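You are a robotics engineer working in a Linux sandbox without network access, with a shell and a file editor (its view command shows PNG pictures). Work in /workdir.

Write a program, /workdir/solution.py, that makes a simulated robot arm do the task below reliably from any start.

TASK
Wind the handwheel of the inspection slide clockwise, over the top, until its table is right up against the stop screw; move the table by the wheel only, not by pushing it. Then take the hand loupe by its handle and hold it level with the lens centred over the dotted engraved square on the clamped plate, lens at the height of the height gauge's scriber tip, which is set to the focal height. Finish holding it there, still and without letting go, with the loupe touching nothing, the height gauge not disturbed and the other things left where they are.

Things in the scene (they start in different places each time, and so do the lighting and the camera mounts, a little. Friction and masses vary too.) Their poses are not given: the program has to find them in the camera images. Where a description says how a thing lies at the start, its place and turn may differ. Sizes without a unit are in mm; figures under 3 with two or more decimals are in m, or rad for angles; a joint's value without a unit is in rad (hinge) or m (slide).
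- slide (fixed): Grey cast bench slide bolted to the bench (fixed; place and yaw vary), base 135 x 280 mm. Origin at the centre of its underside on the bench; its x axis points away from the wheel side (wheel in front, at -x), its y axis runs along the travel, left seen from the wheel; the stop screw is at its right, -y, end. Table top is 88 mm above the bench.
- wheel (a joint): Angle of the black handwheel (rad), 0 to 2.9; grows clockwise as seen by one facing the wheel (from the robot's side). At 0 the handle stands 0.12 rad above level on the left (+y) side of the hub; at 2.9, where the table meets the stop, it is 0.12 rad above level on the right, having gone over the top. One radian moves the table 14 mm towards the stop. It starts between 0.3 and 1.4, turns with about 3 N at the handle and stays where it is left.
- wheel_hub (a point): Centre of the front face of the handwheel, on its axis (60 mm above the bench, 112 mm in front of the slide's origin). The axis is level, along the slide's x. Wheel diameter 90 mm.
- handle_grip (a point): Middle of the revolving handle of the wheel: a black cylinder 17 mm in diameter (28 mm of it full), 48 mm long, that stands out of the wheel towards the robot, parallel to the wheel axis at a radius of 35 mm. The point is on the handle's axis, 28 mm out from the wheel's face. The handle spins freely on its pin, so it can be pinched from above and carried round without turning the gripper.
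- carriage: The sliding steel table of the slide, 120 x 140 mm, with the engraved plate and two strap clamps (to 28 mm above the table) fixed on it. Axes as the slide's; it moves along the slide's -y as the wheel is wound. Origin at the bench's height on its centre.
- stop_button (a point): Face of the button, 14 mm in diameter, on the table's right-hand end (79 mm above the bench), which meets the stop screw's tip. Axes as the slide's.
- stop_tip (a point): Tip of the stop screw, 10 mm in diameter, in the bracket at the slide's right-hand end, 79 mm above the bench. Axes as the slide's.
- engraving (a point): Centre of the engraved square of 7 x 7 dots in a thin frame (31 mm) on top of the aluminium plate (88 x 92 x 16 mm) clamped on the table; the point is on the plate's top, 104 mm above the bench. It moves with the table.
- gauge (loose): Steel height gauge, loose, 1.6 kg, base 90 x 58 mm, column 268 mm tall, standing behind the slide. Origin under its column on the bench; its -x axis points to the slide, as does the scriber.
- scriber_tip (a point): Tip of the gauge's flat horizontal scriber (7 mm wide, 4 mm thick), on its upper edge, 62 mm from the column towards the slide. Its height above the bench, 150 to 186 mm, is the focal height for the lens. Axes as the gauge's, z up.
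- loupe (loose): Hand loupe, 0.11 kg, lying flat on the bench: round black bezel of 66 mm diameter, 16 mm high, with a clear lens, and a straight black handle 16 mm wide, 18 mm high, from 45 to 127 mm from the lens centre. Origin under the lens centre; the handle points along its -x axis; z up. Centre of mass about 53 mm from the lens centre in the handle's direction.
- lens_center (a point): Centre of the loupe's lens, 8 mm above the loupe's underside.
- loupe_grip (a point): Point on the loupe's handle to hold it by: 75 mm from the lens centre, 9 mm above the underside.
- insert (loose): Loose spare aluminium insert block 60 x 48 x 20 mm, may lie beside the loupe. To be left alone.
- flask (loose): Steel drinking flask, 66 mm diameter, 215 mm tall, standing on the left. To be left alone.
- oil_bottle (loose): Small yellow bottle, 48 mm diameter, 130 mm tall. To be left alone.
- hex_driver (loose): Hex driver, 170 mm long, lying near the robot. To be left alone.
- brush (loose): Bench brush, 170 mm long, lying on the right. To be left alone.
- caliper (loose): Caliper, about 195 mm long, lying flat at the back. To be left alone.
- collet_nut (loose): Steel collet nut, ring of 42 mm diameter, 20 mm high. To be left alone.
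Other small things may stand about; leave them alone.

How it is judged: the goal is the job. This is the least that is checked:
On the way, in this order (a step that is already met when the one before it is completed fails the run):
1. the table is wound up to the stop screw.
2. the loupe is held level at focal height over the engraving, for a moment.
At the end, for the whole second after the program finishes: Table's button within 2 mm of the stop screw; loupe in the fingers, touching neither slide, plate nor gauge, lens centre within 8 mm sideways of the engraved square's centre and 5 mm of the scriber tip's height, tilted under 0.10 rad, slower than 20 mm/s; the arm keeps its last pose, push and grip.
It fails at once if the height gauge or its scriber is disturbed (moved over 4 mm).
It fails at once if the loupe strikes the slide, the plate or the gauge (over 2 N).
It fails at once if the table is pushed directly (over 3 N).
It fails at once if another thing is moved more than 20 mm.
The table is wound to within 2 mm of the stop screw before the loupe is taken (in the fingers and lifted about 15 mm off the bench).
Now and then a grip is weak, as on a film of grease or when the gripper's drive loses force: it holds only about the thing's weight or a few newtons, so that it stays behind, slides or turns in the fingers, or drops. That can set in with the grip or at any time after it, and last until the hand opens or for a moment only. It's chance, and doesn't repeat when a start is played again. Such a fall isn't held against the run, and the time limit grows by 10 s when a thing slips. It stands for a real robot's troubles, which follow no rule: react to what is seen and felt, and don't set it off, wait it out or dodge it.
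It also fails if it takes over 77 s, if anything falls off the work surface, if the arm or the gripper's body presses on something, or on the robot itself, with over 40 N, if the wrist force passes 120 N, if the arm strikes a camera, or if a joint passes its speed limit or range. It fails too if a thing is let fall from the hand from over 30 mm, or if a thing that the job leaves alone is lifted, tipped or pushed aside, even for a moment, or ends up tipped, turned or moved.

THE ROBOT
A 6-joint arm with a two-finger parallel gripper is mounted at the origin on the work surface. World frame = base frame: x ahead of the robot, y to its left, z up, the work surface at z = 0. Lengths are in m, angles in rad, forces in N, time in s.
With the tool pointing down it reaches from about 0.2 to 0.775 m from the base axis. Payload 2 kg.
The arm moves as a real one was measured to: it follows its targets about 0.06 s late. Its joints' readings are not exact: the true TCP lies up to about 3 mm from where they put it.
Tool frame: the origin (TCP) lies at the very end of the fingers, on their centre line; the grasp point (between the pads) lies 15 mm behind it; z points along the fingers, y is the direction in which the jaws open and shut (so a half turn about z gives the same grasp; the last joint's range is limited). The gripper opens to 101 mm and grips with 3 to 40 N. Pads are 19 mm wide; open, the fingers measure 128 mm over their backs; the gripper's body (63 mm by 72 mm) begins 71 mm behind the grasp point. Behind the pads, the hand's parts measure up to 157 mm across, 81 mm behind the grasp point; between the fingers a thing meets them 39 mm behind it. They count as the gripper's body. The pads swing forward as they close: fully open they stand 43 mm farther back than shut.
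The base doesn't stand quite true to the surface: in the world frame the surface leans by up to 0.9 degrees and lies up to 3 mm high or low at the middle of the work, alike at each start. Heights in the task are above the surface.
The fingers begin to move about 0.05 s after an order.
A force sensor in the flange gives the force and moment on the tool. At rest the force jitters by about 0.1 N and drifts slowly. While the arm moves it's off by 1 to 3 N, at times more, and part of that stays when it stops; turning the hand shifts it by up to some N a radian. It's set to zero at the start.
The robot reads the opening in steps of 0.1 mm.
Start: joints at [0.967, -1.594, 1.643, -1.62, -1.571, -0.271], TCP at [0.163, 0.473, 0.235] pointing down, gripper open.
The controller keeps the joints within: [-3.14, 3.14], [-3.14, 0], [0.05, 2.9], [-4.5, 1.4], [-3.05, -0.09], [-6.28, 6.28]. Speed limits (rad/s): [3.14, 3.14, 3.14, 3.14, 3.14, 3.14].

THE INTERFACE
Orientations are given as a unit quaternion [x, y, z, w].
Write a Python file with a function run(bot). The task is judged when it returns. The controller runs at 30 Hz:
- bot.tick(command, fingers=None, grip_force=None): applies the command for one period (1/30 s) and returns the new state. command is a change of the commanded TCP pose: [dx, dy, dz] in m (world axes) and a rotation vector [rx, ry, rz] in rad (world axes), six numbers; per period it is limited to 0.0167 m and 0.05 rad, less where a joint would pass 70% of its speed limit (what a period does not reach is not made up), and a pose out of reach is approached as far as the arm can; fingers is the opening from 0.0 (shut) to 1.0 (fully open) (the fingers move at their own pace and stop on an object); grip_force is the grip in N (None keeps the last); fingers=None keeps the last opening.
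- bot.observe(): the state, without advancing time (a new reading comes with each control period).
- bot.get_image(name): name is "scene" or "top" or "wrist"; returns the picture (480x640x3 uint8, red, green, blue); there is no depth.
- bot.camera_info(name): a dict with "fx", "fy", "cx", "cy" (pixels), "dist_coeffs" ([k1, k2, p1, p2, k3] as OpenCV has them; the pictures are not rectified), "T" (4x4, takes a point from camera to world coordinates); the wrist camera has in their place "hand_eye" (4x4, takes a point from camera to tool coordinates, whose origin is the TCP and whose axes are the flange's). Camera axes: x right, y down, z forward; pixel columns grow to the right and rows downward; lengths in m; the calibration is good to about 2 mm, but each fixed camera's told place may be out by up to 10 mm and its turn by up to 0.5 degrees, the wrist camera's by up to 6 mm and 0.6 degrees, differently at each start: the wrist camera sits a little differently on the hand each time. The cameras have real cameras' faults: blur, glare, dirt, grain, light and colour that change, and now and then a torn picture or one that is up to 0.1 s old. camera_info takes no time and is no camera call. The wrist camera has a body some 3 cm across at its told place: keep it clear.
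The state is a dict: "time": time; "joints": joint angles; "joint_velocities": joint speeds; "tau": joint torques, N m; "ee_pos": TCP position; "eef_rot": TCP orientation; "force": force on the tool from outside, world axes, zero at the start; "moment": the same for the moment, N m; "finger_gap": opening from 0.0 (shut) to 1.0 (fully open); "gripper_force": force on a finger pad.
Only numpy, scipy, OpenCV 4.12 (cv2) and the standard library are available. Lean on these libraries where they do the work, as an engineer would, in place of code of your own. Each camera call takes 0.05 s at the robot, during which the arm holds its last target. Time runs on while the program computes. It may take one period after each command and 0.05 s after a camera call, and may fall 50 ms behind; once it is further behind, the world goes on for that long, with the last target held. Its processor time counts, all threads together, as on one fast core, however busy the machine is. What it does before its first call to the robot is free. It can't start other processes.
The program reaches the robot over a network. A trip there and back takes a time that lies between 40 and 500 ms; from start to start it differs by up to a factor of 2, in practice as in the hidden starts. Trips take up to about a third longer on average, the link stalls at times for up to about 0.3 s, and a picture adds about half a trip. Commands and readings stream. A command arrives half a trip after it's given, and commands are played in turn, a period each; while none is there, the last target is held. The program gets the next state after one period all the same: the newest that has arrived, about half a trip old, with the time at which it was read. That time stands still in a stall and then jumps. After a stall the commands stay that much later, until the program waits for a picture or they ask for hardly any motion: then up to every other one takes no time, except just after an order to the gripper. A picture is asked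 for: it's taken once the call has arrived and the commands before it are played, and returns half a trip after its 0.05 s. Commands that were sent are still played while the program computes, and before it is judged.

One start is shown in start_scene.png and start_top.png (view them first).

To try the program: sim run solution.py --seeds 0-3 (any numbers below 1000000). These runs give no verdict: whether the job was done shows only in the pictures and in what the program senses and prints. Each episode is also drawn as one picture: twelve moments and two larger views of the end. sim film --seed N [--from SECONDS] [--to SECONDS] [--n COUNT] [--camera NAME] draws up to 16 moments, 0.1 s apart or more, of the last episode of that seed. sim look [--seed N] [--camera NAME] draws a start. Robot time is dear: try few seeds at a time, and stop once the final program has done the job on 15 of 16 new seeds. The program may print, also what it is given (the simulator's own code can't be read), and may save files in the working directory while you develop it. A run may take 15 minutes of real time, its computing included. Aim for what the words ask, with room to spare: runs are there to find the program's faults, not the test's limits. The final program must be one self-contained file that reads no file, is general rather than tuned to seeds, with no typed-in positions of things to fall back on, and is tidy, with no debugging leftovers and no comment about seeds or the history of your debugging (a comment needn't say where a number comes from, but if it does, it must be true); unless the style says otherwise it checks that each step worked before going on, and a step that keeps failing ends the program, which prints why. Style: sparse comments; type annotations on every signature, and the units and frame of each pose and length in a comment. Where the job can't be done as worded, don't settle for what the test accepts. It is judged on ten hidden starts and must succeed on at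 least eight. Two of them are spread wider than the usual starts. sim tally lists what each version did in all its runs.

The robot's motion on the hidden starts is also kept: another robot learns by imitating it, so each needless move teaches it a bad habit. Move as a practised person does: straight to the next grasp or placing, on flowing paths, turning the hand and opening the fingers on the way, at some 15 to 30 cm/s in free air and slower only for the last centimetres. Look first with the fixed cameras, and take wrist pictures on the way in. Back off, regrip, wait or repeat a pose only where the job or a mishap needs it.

View /workdir/start_scene.png

View /workdir/start_top.png

```bash
cd /workdir; ls -la; sim --help; sim run --help; sim look --help; sim film --help; nproc; python3 -V; python3 -c "import scipy,numpy,cv2;print(scipy.__version__,numpy.__version__,cv2.__version__)"
```

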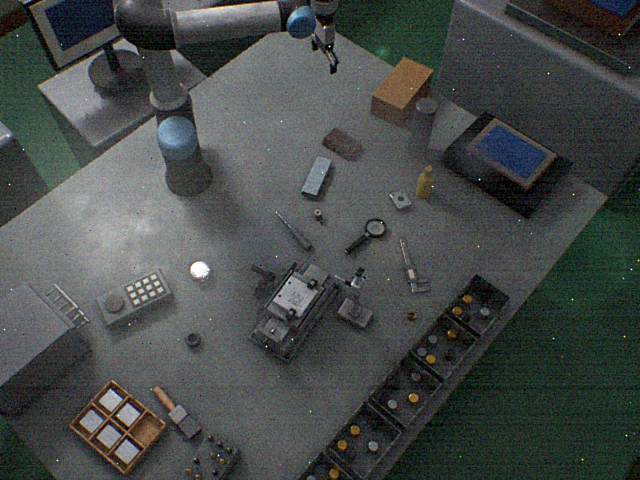

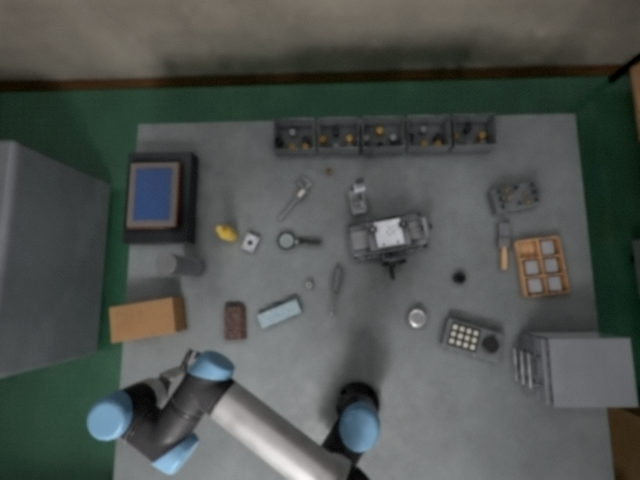

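```text
total 960
drwxr-xr-x  3 agent agent   4096 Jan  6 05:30 .
drwxr-xr-x 23 root  root    4096 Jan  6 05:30 ..
drwxr-xr-x  2 agent agent   4096 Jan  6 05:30 pics
-rw-r--r--  1 agent agent 609013 Jan  1  1970 start_scene.png
-rw-r--r--  1 agent agent 359028 Jan  1  1970 start_top.png
usage: sim [-h] {run,look,film,tally} ...

positional arguments:
  {run,look,film,tally}

options:
  -h, --help            show this help message and exit
usage: sim run [-h] [--seeds SEEDS] [--film] program

positional arguments:
  program

options:
  -h, --help     show this help message and exit
  --seeds SEEDS
  --film
usage: sim look [-h] [--seed SEED] [--camera CAMERA]

options:
  -h, --help       show this help message and exit
  --seed SEED
  --camera CAMERA
usage: sim film [-h] [--seed SEED] [--from START] [--to STOP] [--n N]
                [--camera CAMERA]

options:
  -h, --help       show this help message and exit
  --seed SEED
  --from START
  --to STOP
  --n N
  --camera CAMERA
4
Python 3.13.15
1.16.1 2.3.5 4.12.0
```

```bash
cd /workdir; for s in 0 1 2 3; do for c in scene top wrist; do sim look --seed $s --camera $c; done; done; ls pics; sim tally; pip list 2>/dev/null
```

```text
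picture: /workdir/pics/look_1.png
picture: /workdir/pics/look_2.png
picture: /workdir/pics/look_3.png
picture: /workdir/pics/look_4.png
picture: /workdir/pics/look_5.png
picture: /workdir/pics/look_6.png
picture: /workdir/pics/look_7.png
picture: /workdir/pics/look_8.png
picture: /workdir/pics/look_9.png
picture: /workdir/pics/look_10.png
picture: /workdir/pics/look_11.png
picture: /workdir/pics/look_12.png
look_1.png
look_10.png
look_11.png
look_12.png
look_2.png
look_3.png
look_4.png
look_5.png
look_6.png
look_7.png
look_8.png
look_9.png
no runs yet
```

```bash
cd /workdir; python3 -c "
import cv2,numpy as np
r=[np.hstack([cv2.imread(f'pics/look_{3*i+j+1}.png') for j in range(3)]) for i in range(4)]
print(r[0].shape)
cv2.imwrite('m.png',np.vstack(r))"
```

View /workdir/m.png

```text
(480, 1920, 3)
```

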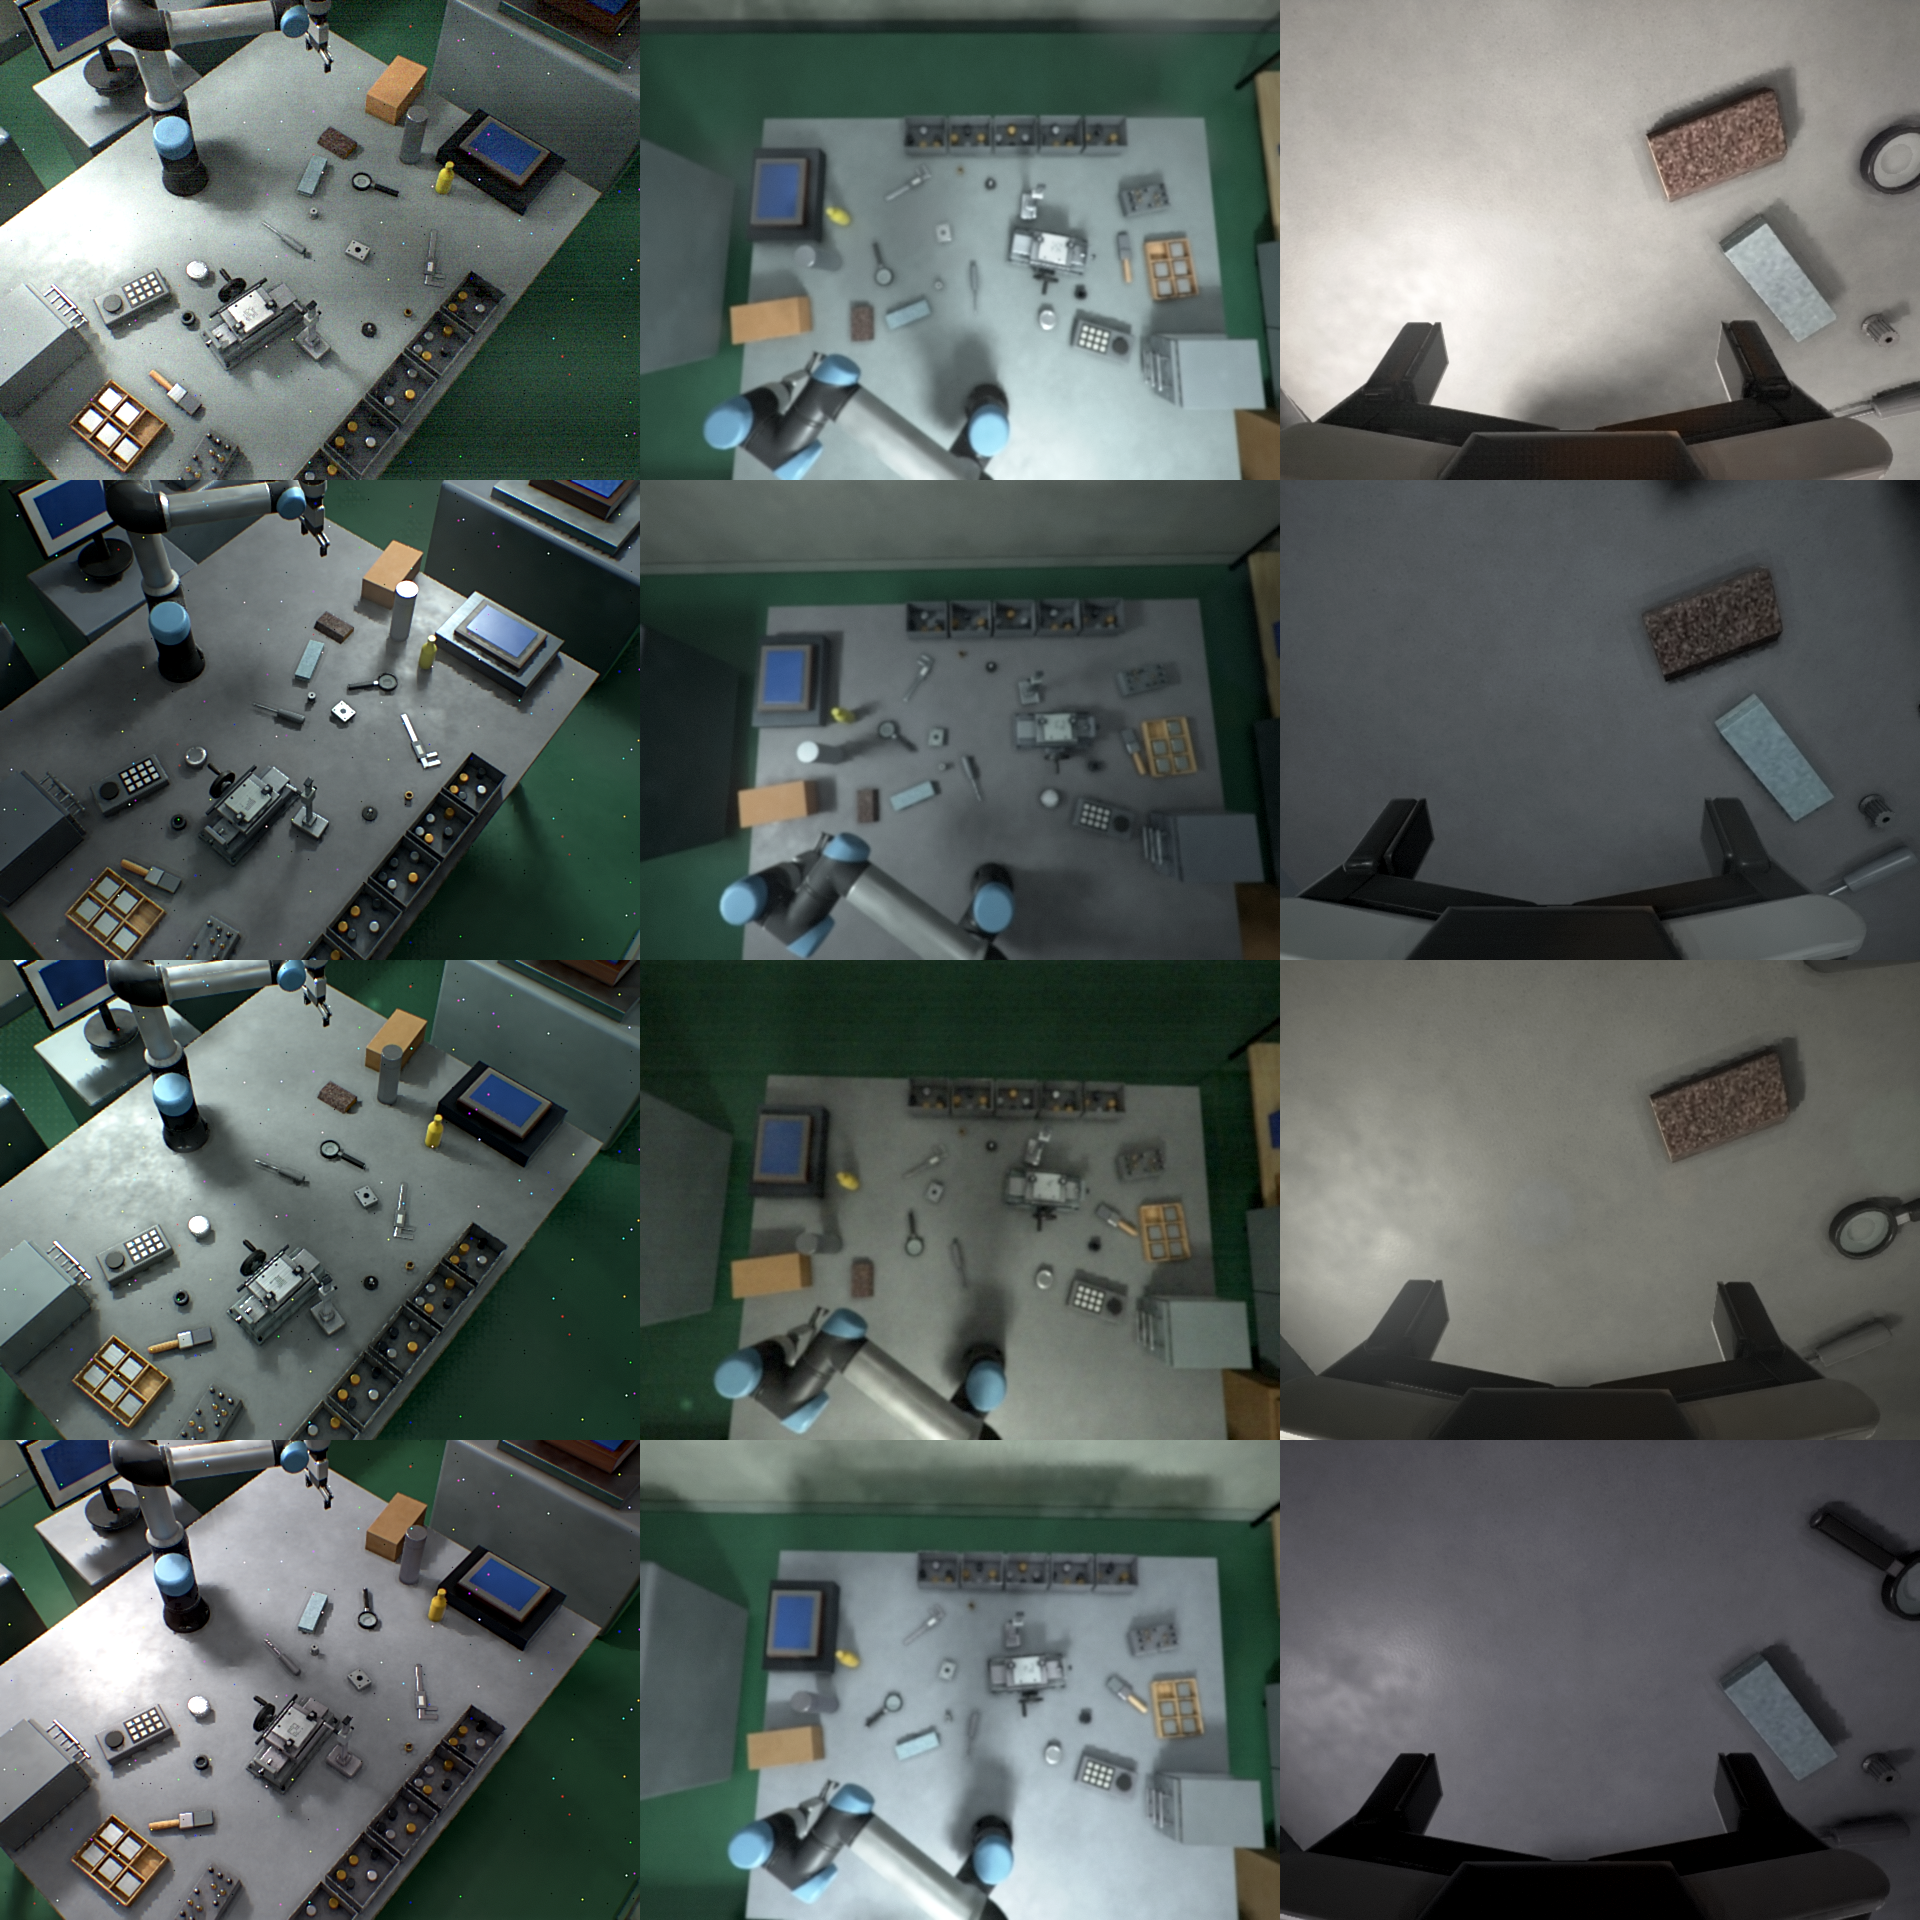

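```bash
cd /workdir; cat > util.py <<'E'
import numpy as np, cv2, pickle
from scipy.spatial.transform import Rotation as R
np.set_printoptions(precision=4,suppress=True,linewidth=150)
def K(i): return np.array([[i['fx'],0,i['cx']],[0,i['fy'],i['cy']],[0,0,1]])
def Tof(s):
    T=np.eye(4);T[:3,:3]=R.from_quat(s['eef_rot']).as_matrix();T[:3,3]=s['ee_pos'];return T
def camT(i,s): return np.array(i['T']) if 'T' in i else Tof(s)@i['hand_eye']
def proj(i,T,P):
    P=np.asarray(P,float);c=(P-T[:3,3])@T[:3,:3];x=c[...,:2]/c[...,2:];r=(x**2).sum(-1,keepdims=True);k=i['dist_coeffs']
    return x*(1+k[0]*r+k[1]*r*r)*[i['fx'],i['fy']]+[i['cx'],i['cy']]
def ray(i,T,uv):
    x=cv2.undistortPoints(np.array(uv,float).reshape(-1,1,2),K(i),np.array(i['dist_coeffs'])).reshape(-1,2)
    return np.c_[x,np.ones(len(x))]@T[:3,:3].T
def back(i,T,uv,z):
    d=ray(i,T,uv);return T[:3,3]+d*((z-T[2,3])/d[:,2:])
def ortho(i,T,im,c,half,z,res,yaw=0):
    a=np.arange(half,-half,-res);X,Y=np.meshgrid(a,a,indexing='ij')
    P=np.stack([c[0]+X*np.cos(yaw)-Y*np.sin(yaw),c[1]+X*np.sin(yaw)+Y*np.cos(yaw),X*0+z],-1);uv=proj(i,T,P).astype(np.float32)
    return cv2.remap(im,uv[...,0],uv[...,1],cv2.INTER_CUBIC)
def save(n,im): cv2.imwrite(n,im[...,::-1] if im.ndim==3 else im)
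def grid(ims,n):
    ims=list(ims)
    while len(ims)%n: ims.append(ims[0]*0)
    return np.vstack([np.hstack(ims[k:k+n]) for k in range(0,len(ims),n)])
E
python3 -c "
from util import *
D=pickle.load(open('d/ex0.pkl','rb'))
save('m.png',np.hstack([ortho(D['info'][n],camT(D['info'][n],s),im,(0.55,-0.2),0.25,0.104,0.0006) for n,im,s in D['im'][:2]]))"
```

View /workdir/m.png

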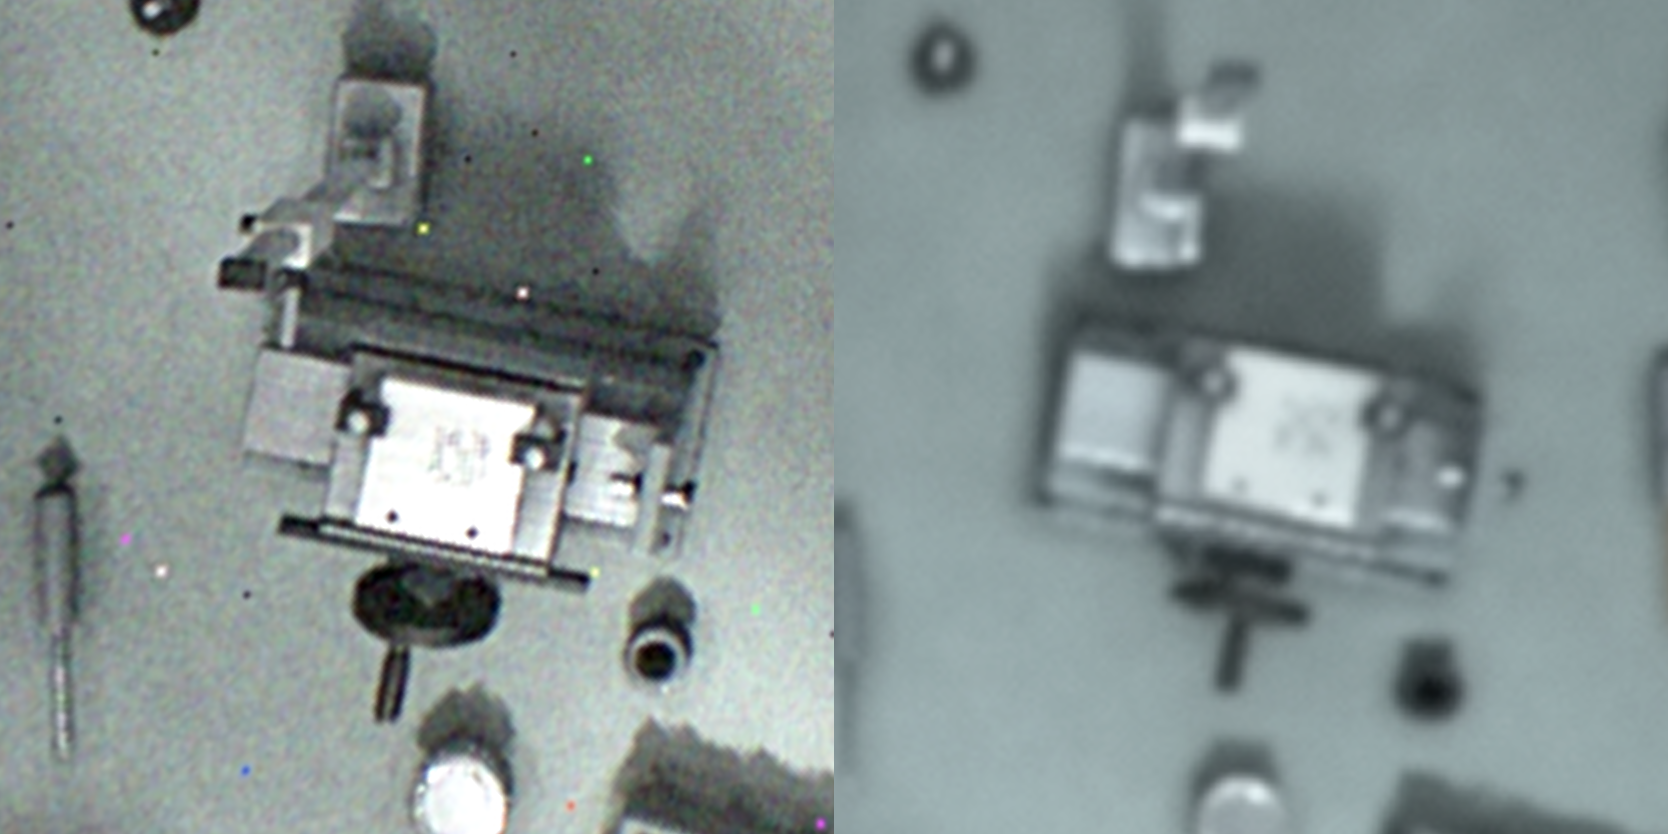

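```bash
cd /workdir; cat > exlib.py <<'E'
import numpy as np, pickle
from scipy.spatial.transform import Rotation as R
def down(yaw,tilt=0): return R.from_euler('z',yaw)*R.from_euler('x',np.pi)*R.from_euler('y',-tilt)
class A:
    def __init__(s,bot):
        s.b=bot; st=bot.observe(); s.p=np.array(st['ee_pos']); s.r=R.from_quat(st['eef_rot']); s.log=[]
        m=s.r.as_matrix(); s.yaw=np.arctan2(m[1,0],m[0,0]); s.tilt=0
        s.D={'info':{n:bot.camera_info(n) for n in ('scene','top','wrist')},'im':[],'log':s.log}
    def step(s,p,r,f=None,g=None):
        st=s.b.tick(np.r_[p-s.p,(r*s.r.inv()).as_rotvec()],f,g); s.p=np.array(p);s.r=r; s.log.append((s.p,st)); return st
    def go(s,p,yaw,tilt=0,f=None,v=0.3,g=None):
        p=np.array(p,float);p0=s.p.copy();y0=s.yaw;t0=s.tilt
        T=max(np.linalg.norm(p-p0)/v*1.5,np.hypot(yaw-y0,tilt-t0)*1.5/1.2,0.4);n=int(T*30)
        for k in range(1,n+1):
            u=k/n;u=u*u*(3-2*u); s.step(p0+(p-p0)*u,down(y0+(yaw-y0)*u,t0+(tilt-t0)*u),f,g)
        s.yaw=yaw;s.tilt=tilt
    def hold(s,n,f=None,g=None):
        for _ in range(n): st=s.step(s.p,s.r,f,g)
        return st
    def pic(s,n='wrist',w=6):
        if w: s.hold(w)
        im=s.b.get_image(n); st=s.b.observe(); s.D['im'].append((n,im,st)); print(n,round(st['time'],2),np.round((st['ee_pos']-s.p)*1e3,2),np.round(st['force'],1),st['finger_gap'])
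    def save(s,n): pickle.dump(s.D,open(n,'wb'))
E
cat > ex1.py <<'E'
import sys; sys.path.insert(0,'/workdir')
from exlib import *
def run(bot):
    a=A(bot); a.pic('scene',0); a.pic('top',0); a.pic('wrist',0)
    o=np.array([0.53,-0.218,0]); y=-0.175; M=R.from_euler('z',y)
    W=lambda *p:o+M.apply(p)
    a.go((0.40,0.25,0.3),1.3); a.pic()
    a.go(W(0.05,0.13,0.3),y+np.pi/2,f=0.5); a.pic()
    a.go(W(0.05,0.13,0.22),y+np.pi/2,0.3); a.pic()
    a.go(W(-0.04,0.08,0.24),y+np.pi*0.75,0.0); a.pic()
    a.go(W(0.0,0.0,0.30),y+np.pi,0.0); a.pic()
    a.go(W(-0.06,0.0,0.22),y+np.pi,0.25); a.pic()
    a.go(W(-0.14,0.02,0.16),y+np.pi,0.0,f=0.4); a.pic()
    a.go(W(-0.03,0.0,0.17),y+np.pi,0.0,f=0.16); a.pic()
    a.go(W(0.0,-0.06,0.19),y+np.pi/2,0.0); a.pic()
    a.go(W(-0.06,0.0,0.19),y,0.0); a.pic()
    a.save('d/ex1.pkl')
E
sim run ex1.py --seeds 0; python3 -c "
from util import *
D=pickle.load(open('d/ex1.pkl','rb'))
save('m.png',grid([im for n,im,s in D['im'][3:]],3))"
```

View /workdir/m.png

```text
seed 0: ran (17.01 s)
  peaks (forces smoothed over 0.04 s; joint_speed as a share of its limit): {'wrist_N': 5.07, 'joint_speed': 0.62}
  printed:
    scene 0.12 [0.   0.   0.01] [ 0.1 -0.1  0.1] 0.9995039682539683
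    top 0.27 [0.   0.   0.01] [-0.  -0.1 -0.1] 0.9995039682539683
    wrist 0.47 [-0.    0.01  0.  ] [ 0.  -0.2 -0.3] 0.9995039682539683
    wrist 2.49 [ 0.01 -0.01  0.  ] [-1.   0.3 -0.5] 0.9995039682539683
    wrist 4.88 [ 0. -0. -0.] [-1.6  0.7 -0.2] 0.49975198412698413
    wrist 5.65 [ 0.01  0.05 -0.02] [-1.5 -0.  -1.7] 0.49975198412698413
    wrist 7.04 [-0.   -0.02  0.  ] [-5.5 -1.1 -0. ] 0.49975198412698413
    wrist 8.38 [-0.   -0.01 -0.  ] [-7.9 -5.9 -0.5] 0.49975198412698413
    wrist 9.23 [-0.05 -0.02  0.06] [-7.5 -6.3 -1.3] 0.49975198412698413
    wrist 10.12 [ 0.    0.02 -0.01] [-7.3 -6.6  0.5] 0.40054563492063494
    wrist 11.03 [ 0.01  0.01 -0.03] [-8.3 -6.1  0.1] 0.1599702380952381
    wrist 13.34 [-0.    0.01 -0.  ] [-1.3  0.9 -0. ] 0.1599702380952381
    wrist 15.68 [-0.    0.    0.01] [ 5.7 -7.1  0.1] 0.1599702380952381
seed 0 drawn, picture: /workdir/pics/film_2_0.png
1 run
```

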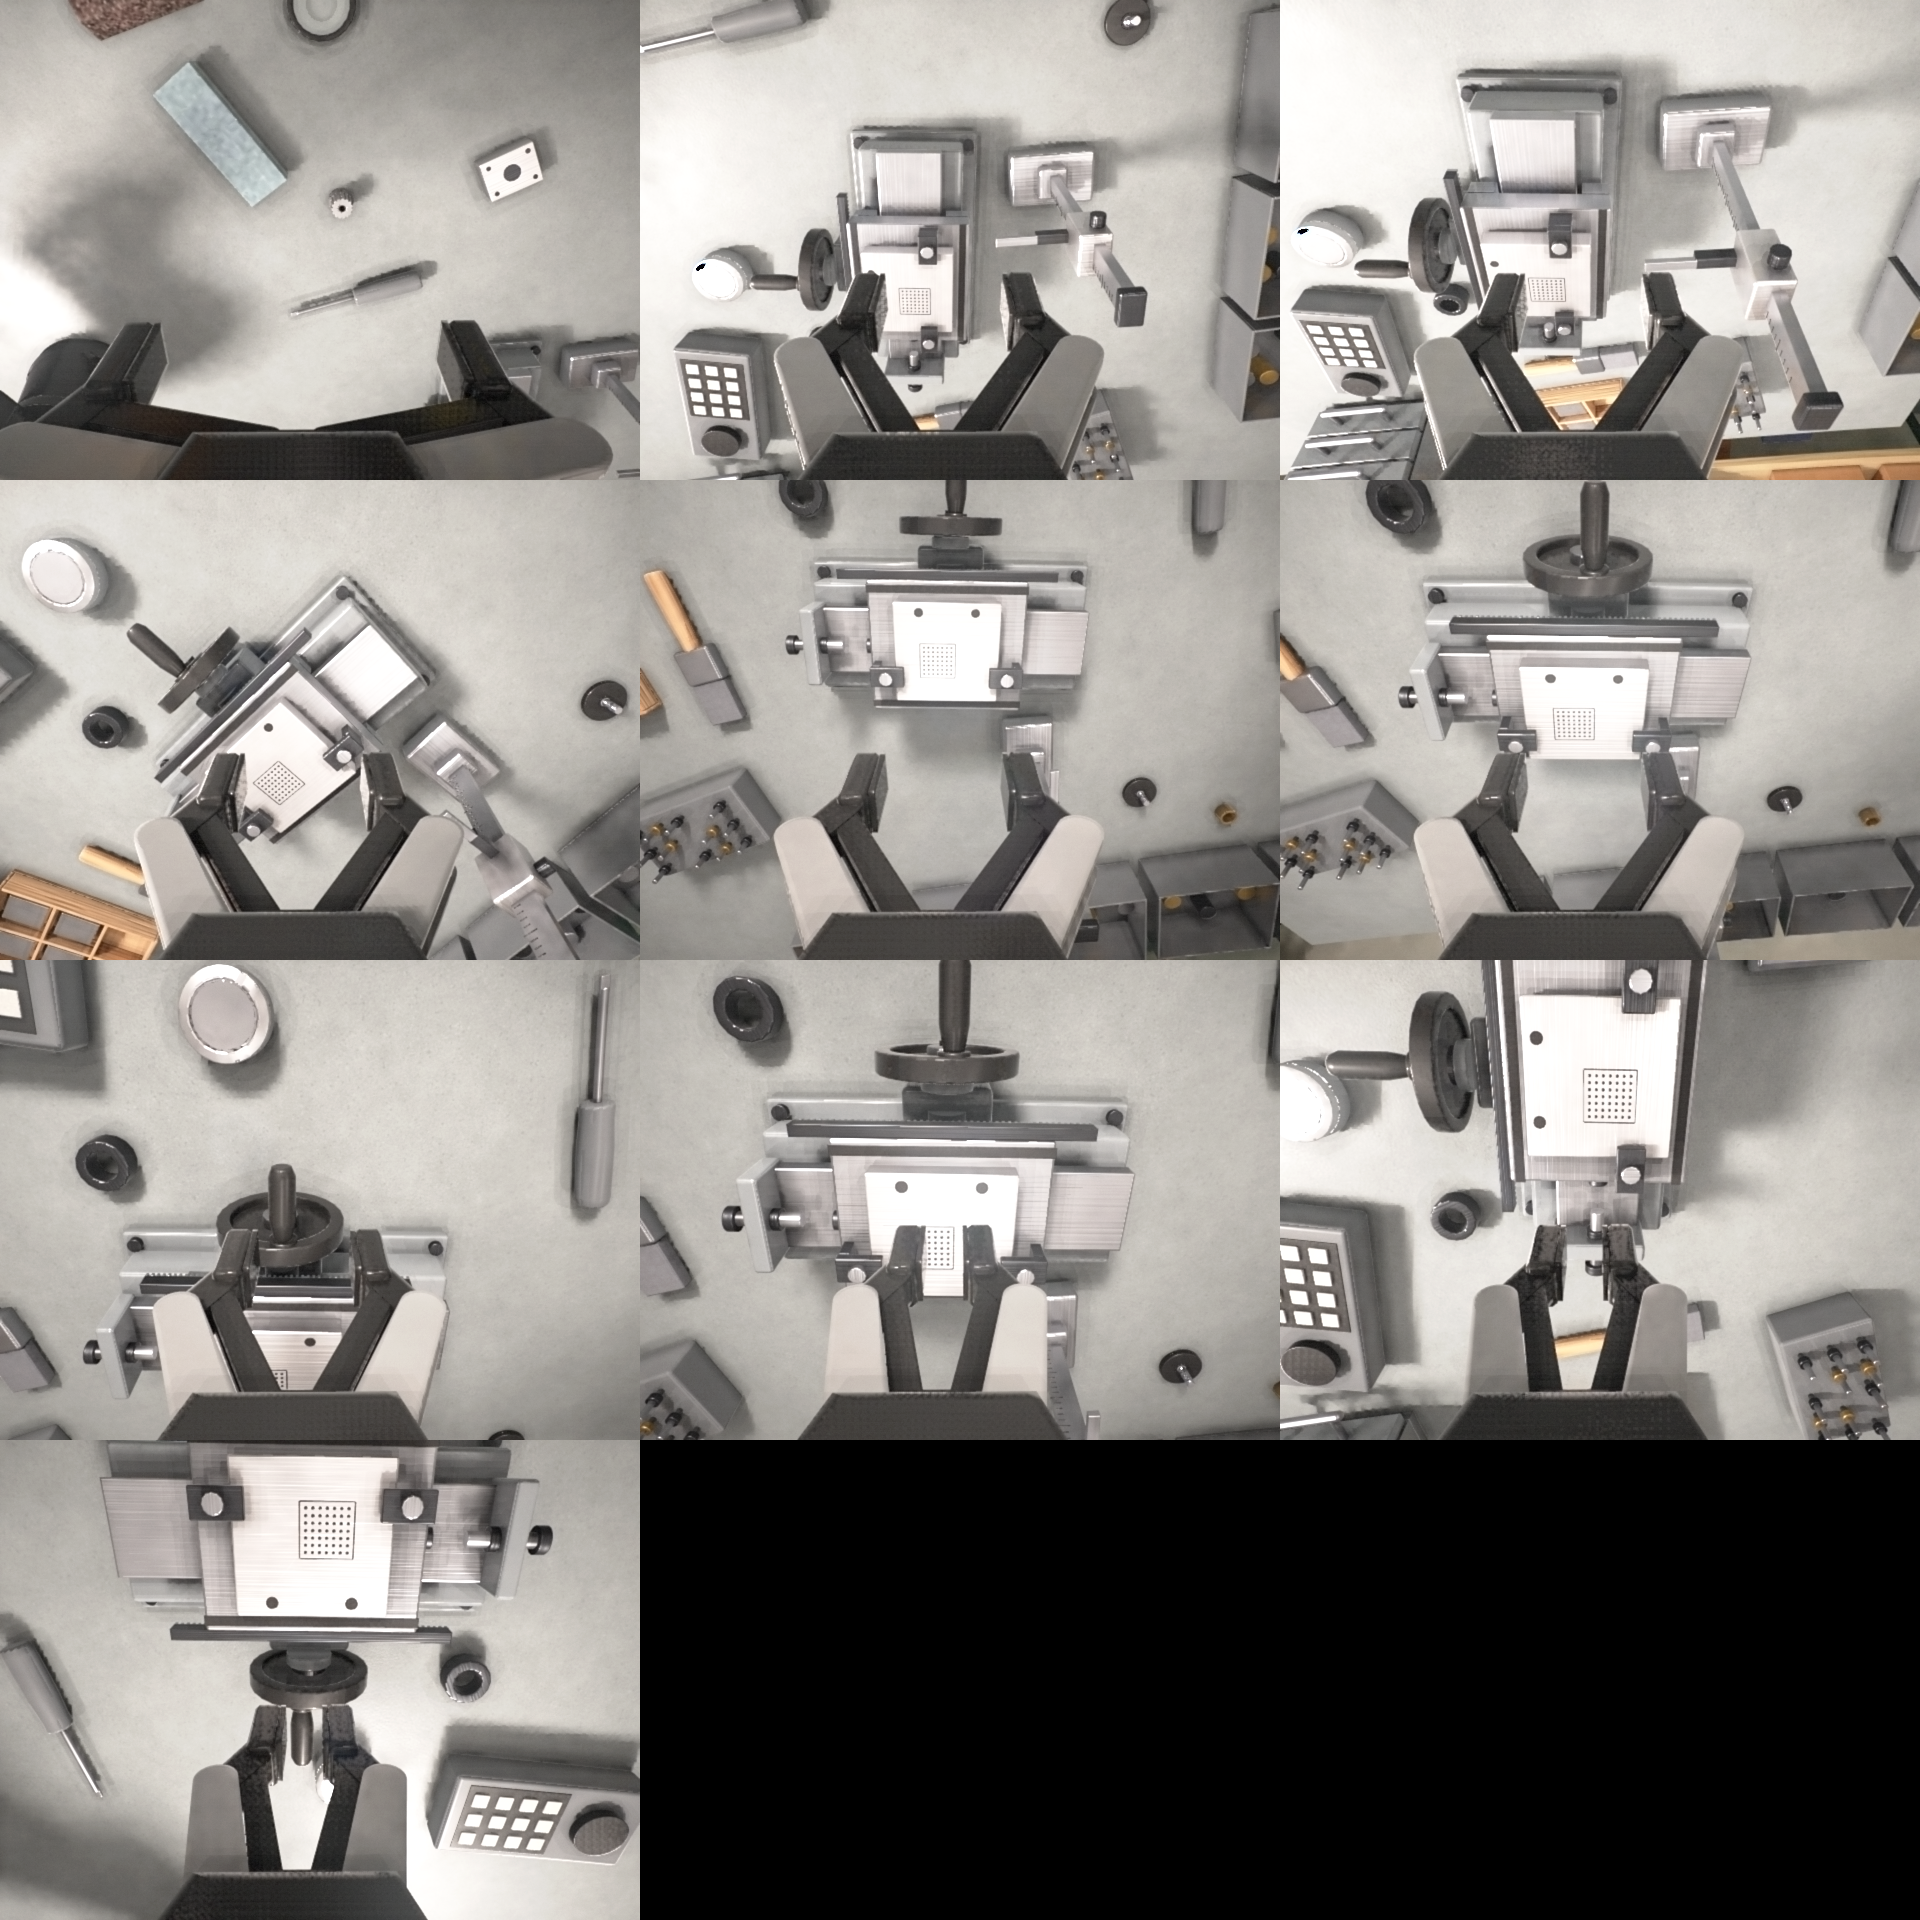

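```bash
cd /workdir; cat >> util.py <<'E'
def zoom(im,x0,y0,x1,y1,k,step=20):
    z=cv2.resize(im[y0:y1,x0:x1],None,fx=k,fy=k,interpolation=cv2.INTER_CUBIC).copy()
    for x in range((x0//step+1)*step,x1,step):
        u=int((x-x0+.5)*k);cv2.line(z,(u,0),(u,8),(255,0,0));cv2.putText(z,str(x),(u-12,20),0,0.4,(255,0,0))
    for y in range((y0//step+1)*step,y1,step):
        u=int((y-y0+.5)*k);cv2.line(z,(0,u),(8,u),(255,0,0));cv2.putText(z,str(y),(10,u+4),0,0.4,(255,0,0))
    return z
E
python3 -c "
from util import *
D=pickle.load(open('d/ex1.pkl','rb'))
save('m.png',zoom(D['im'][5][1],60,60,580,440,3))
save('m2.png',zoom(D['im'][4][1],100,110,520,400,4))"
```

View /workdir/m.png

View /workdir/m2.png

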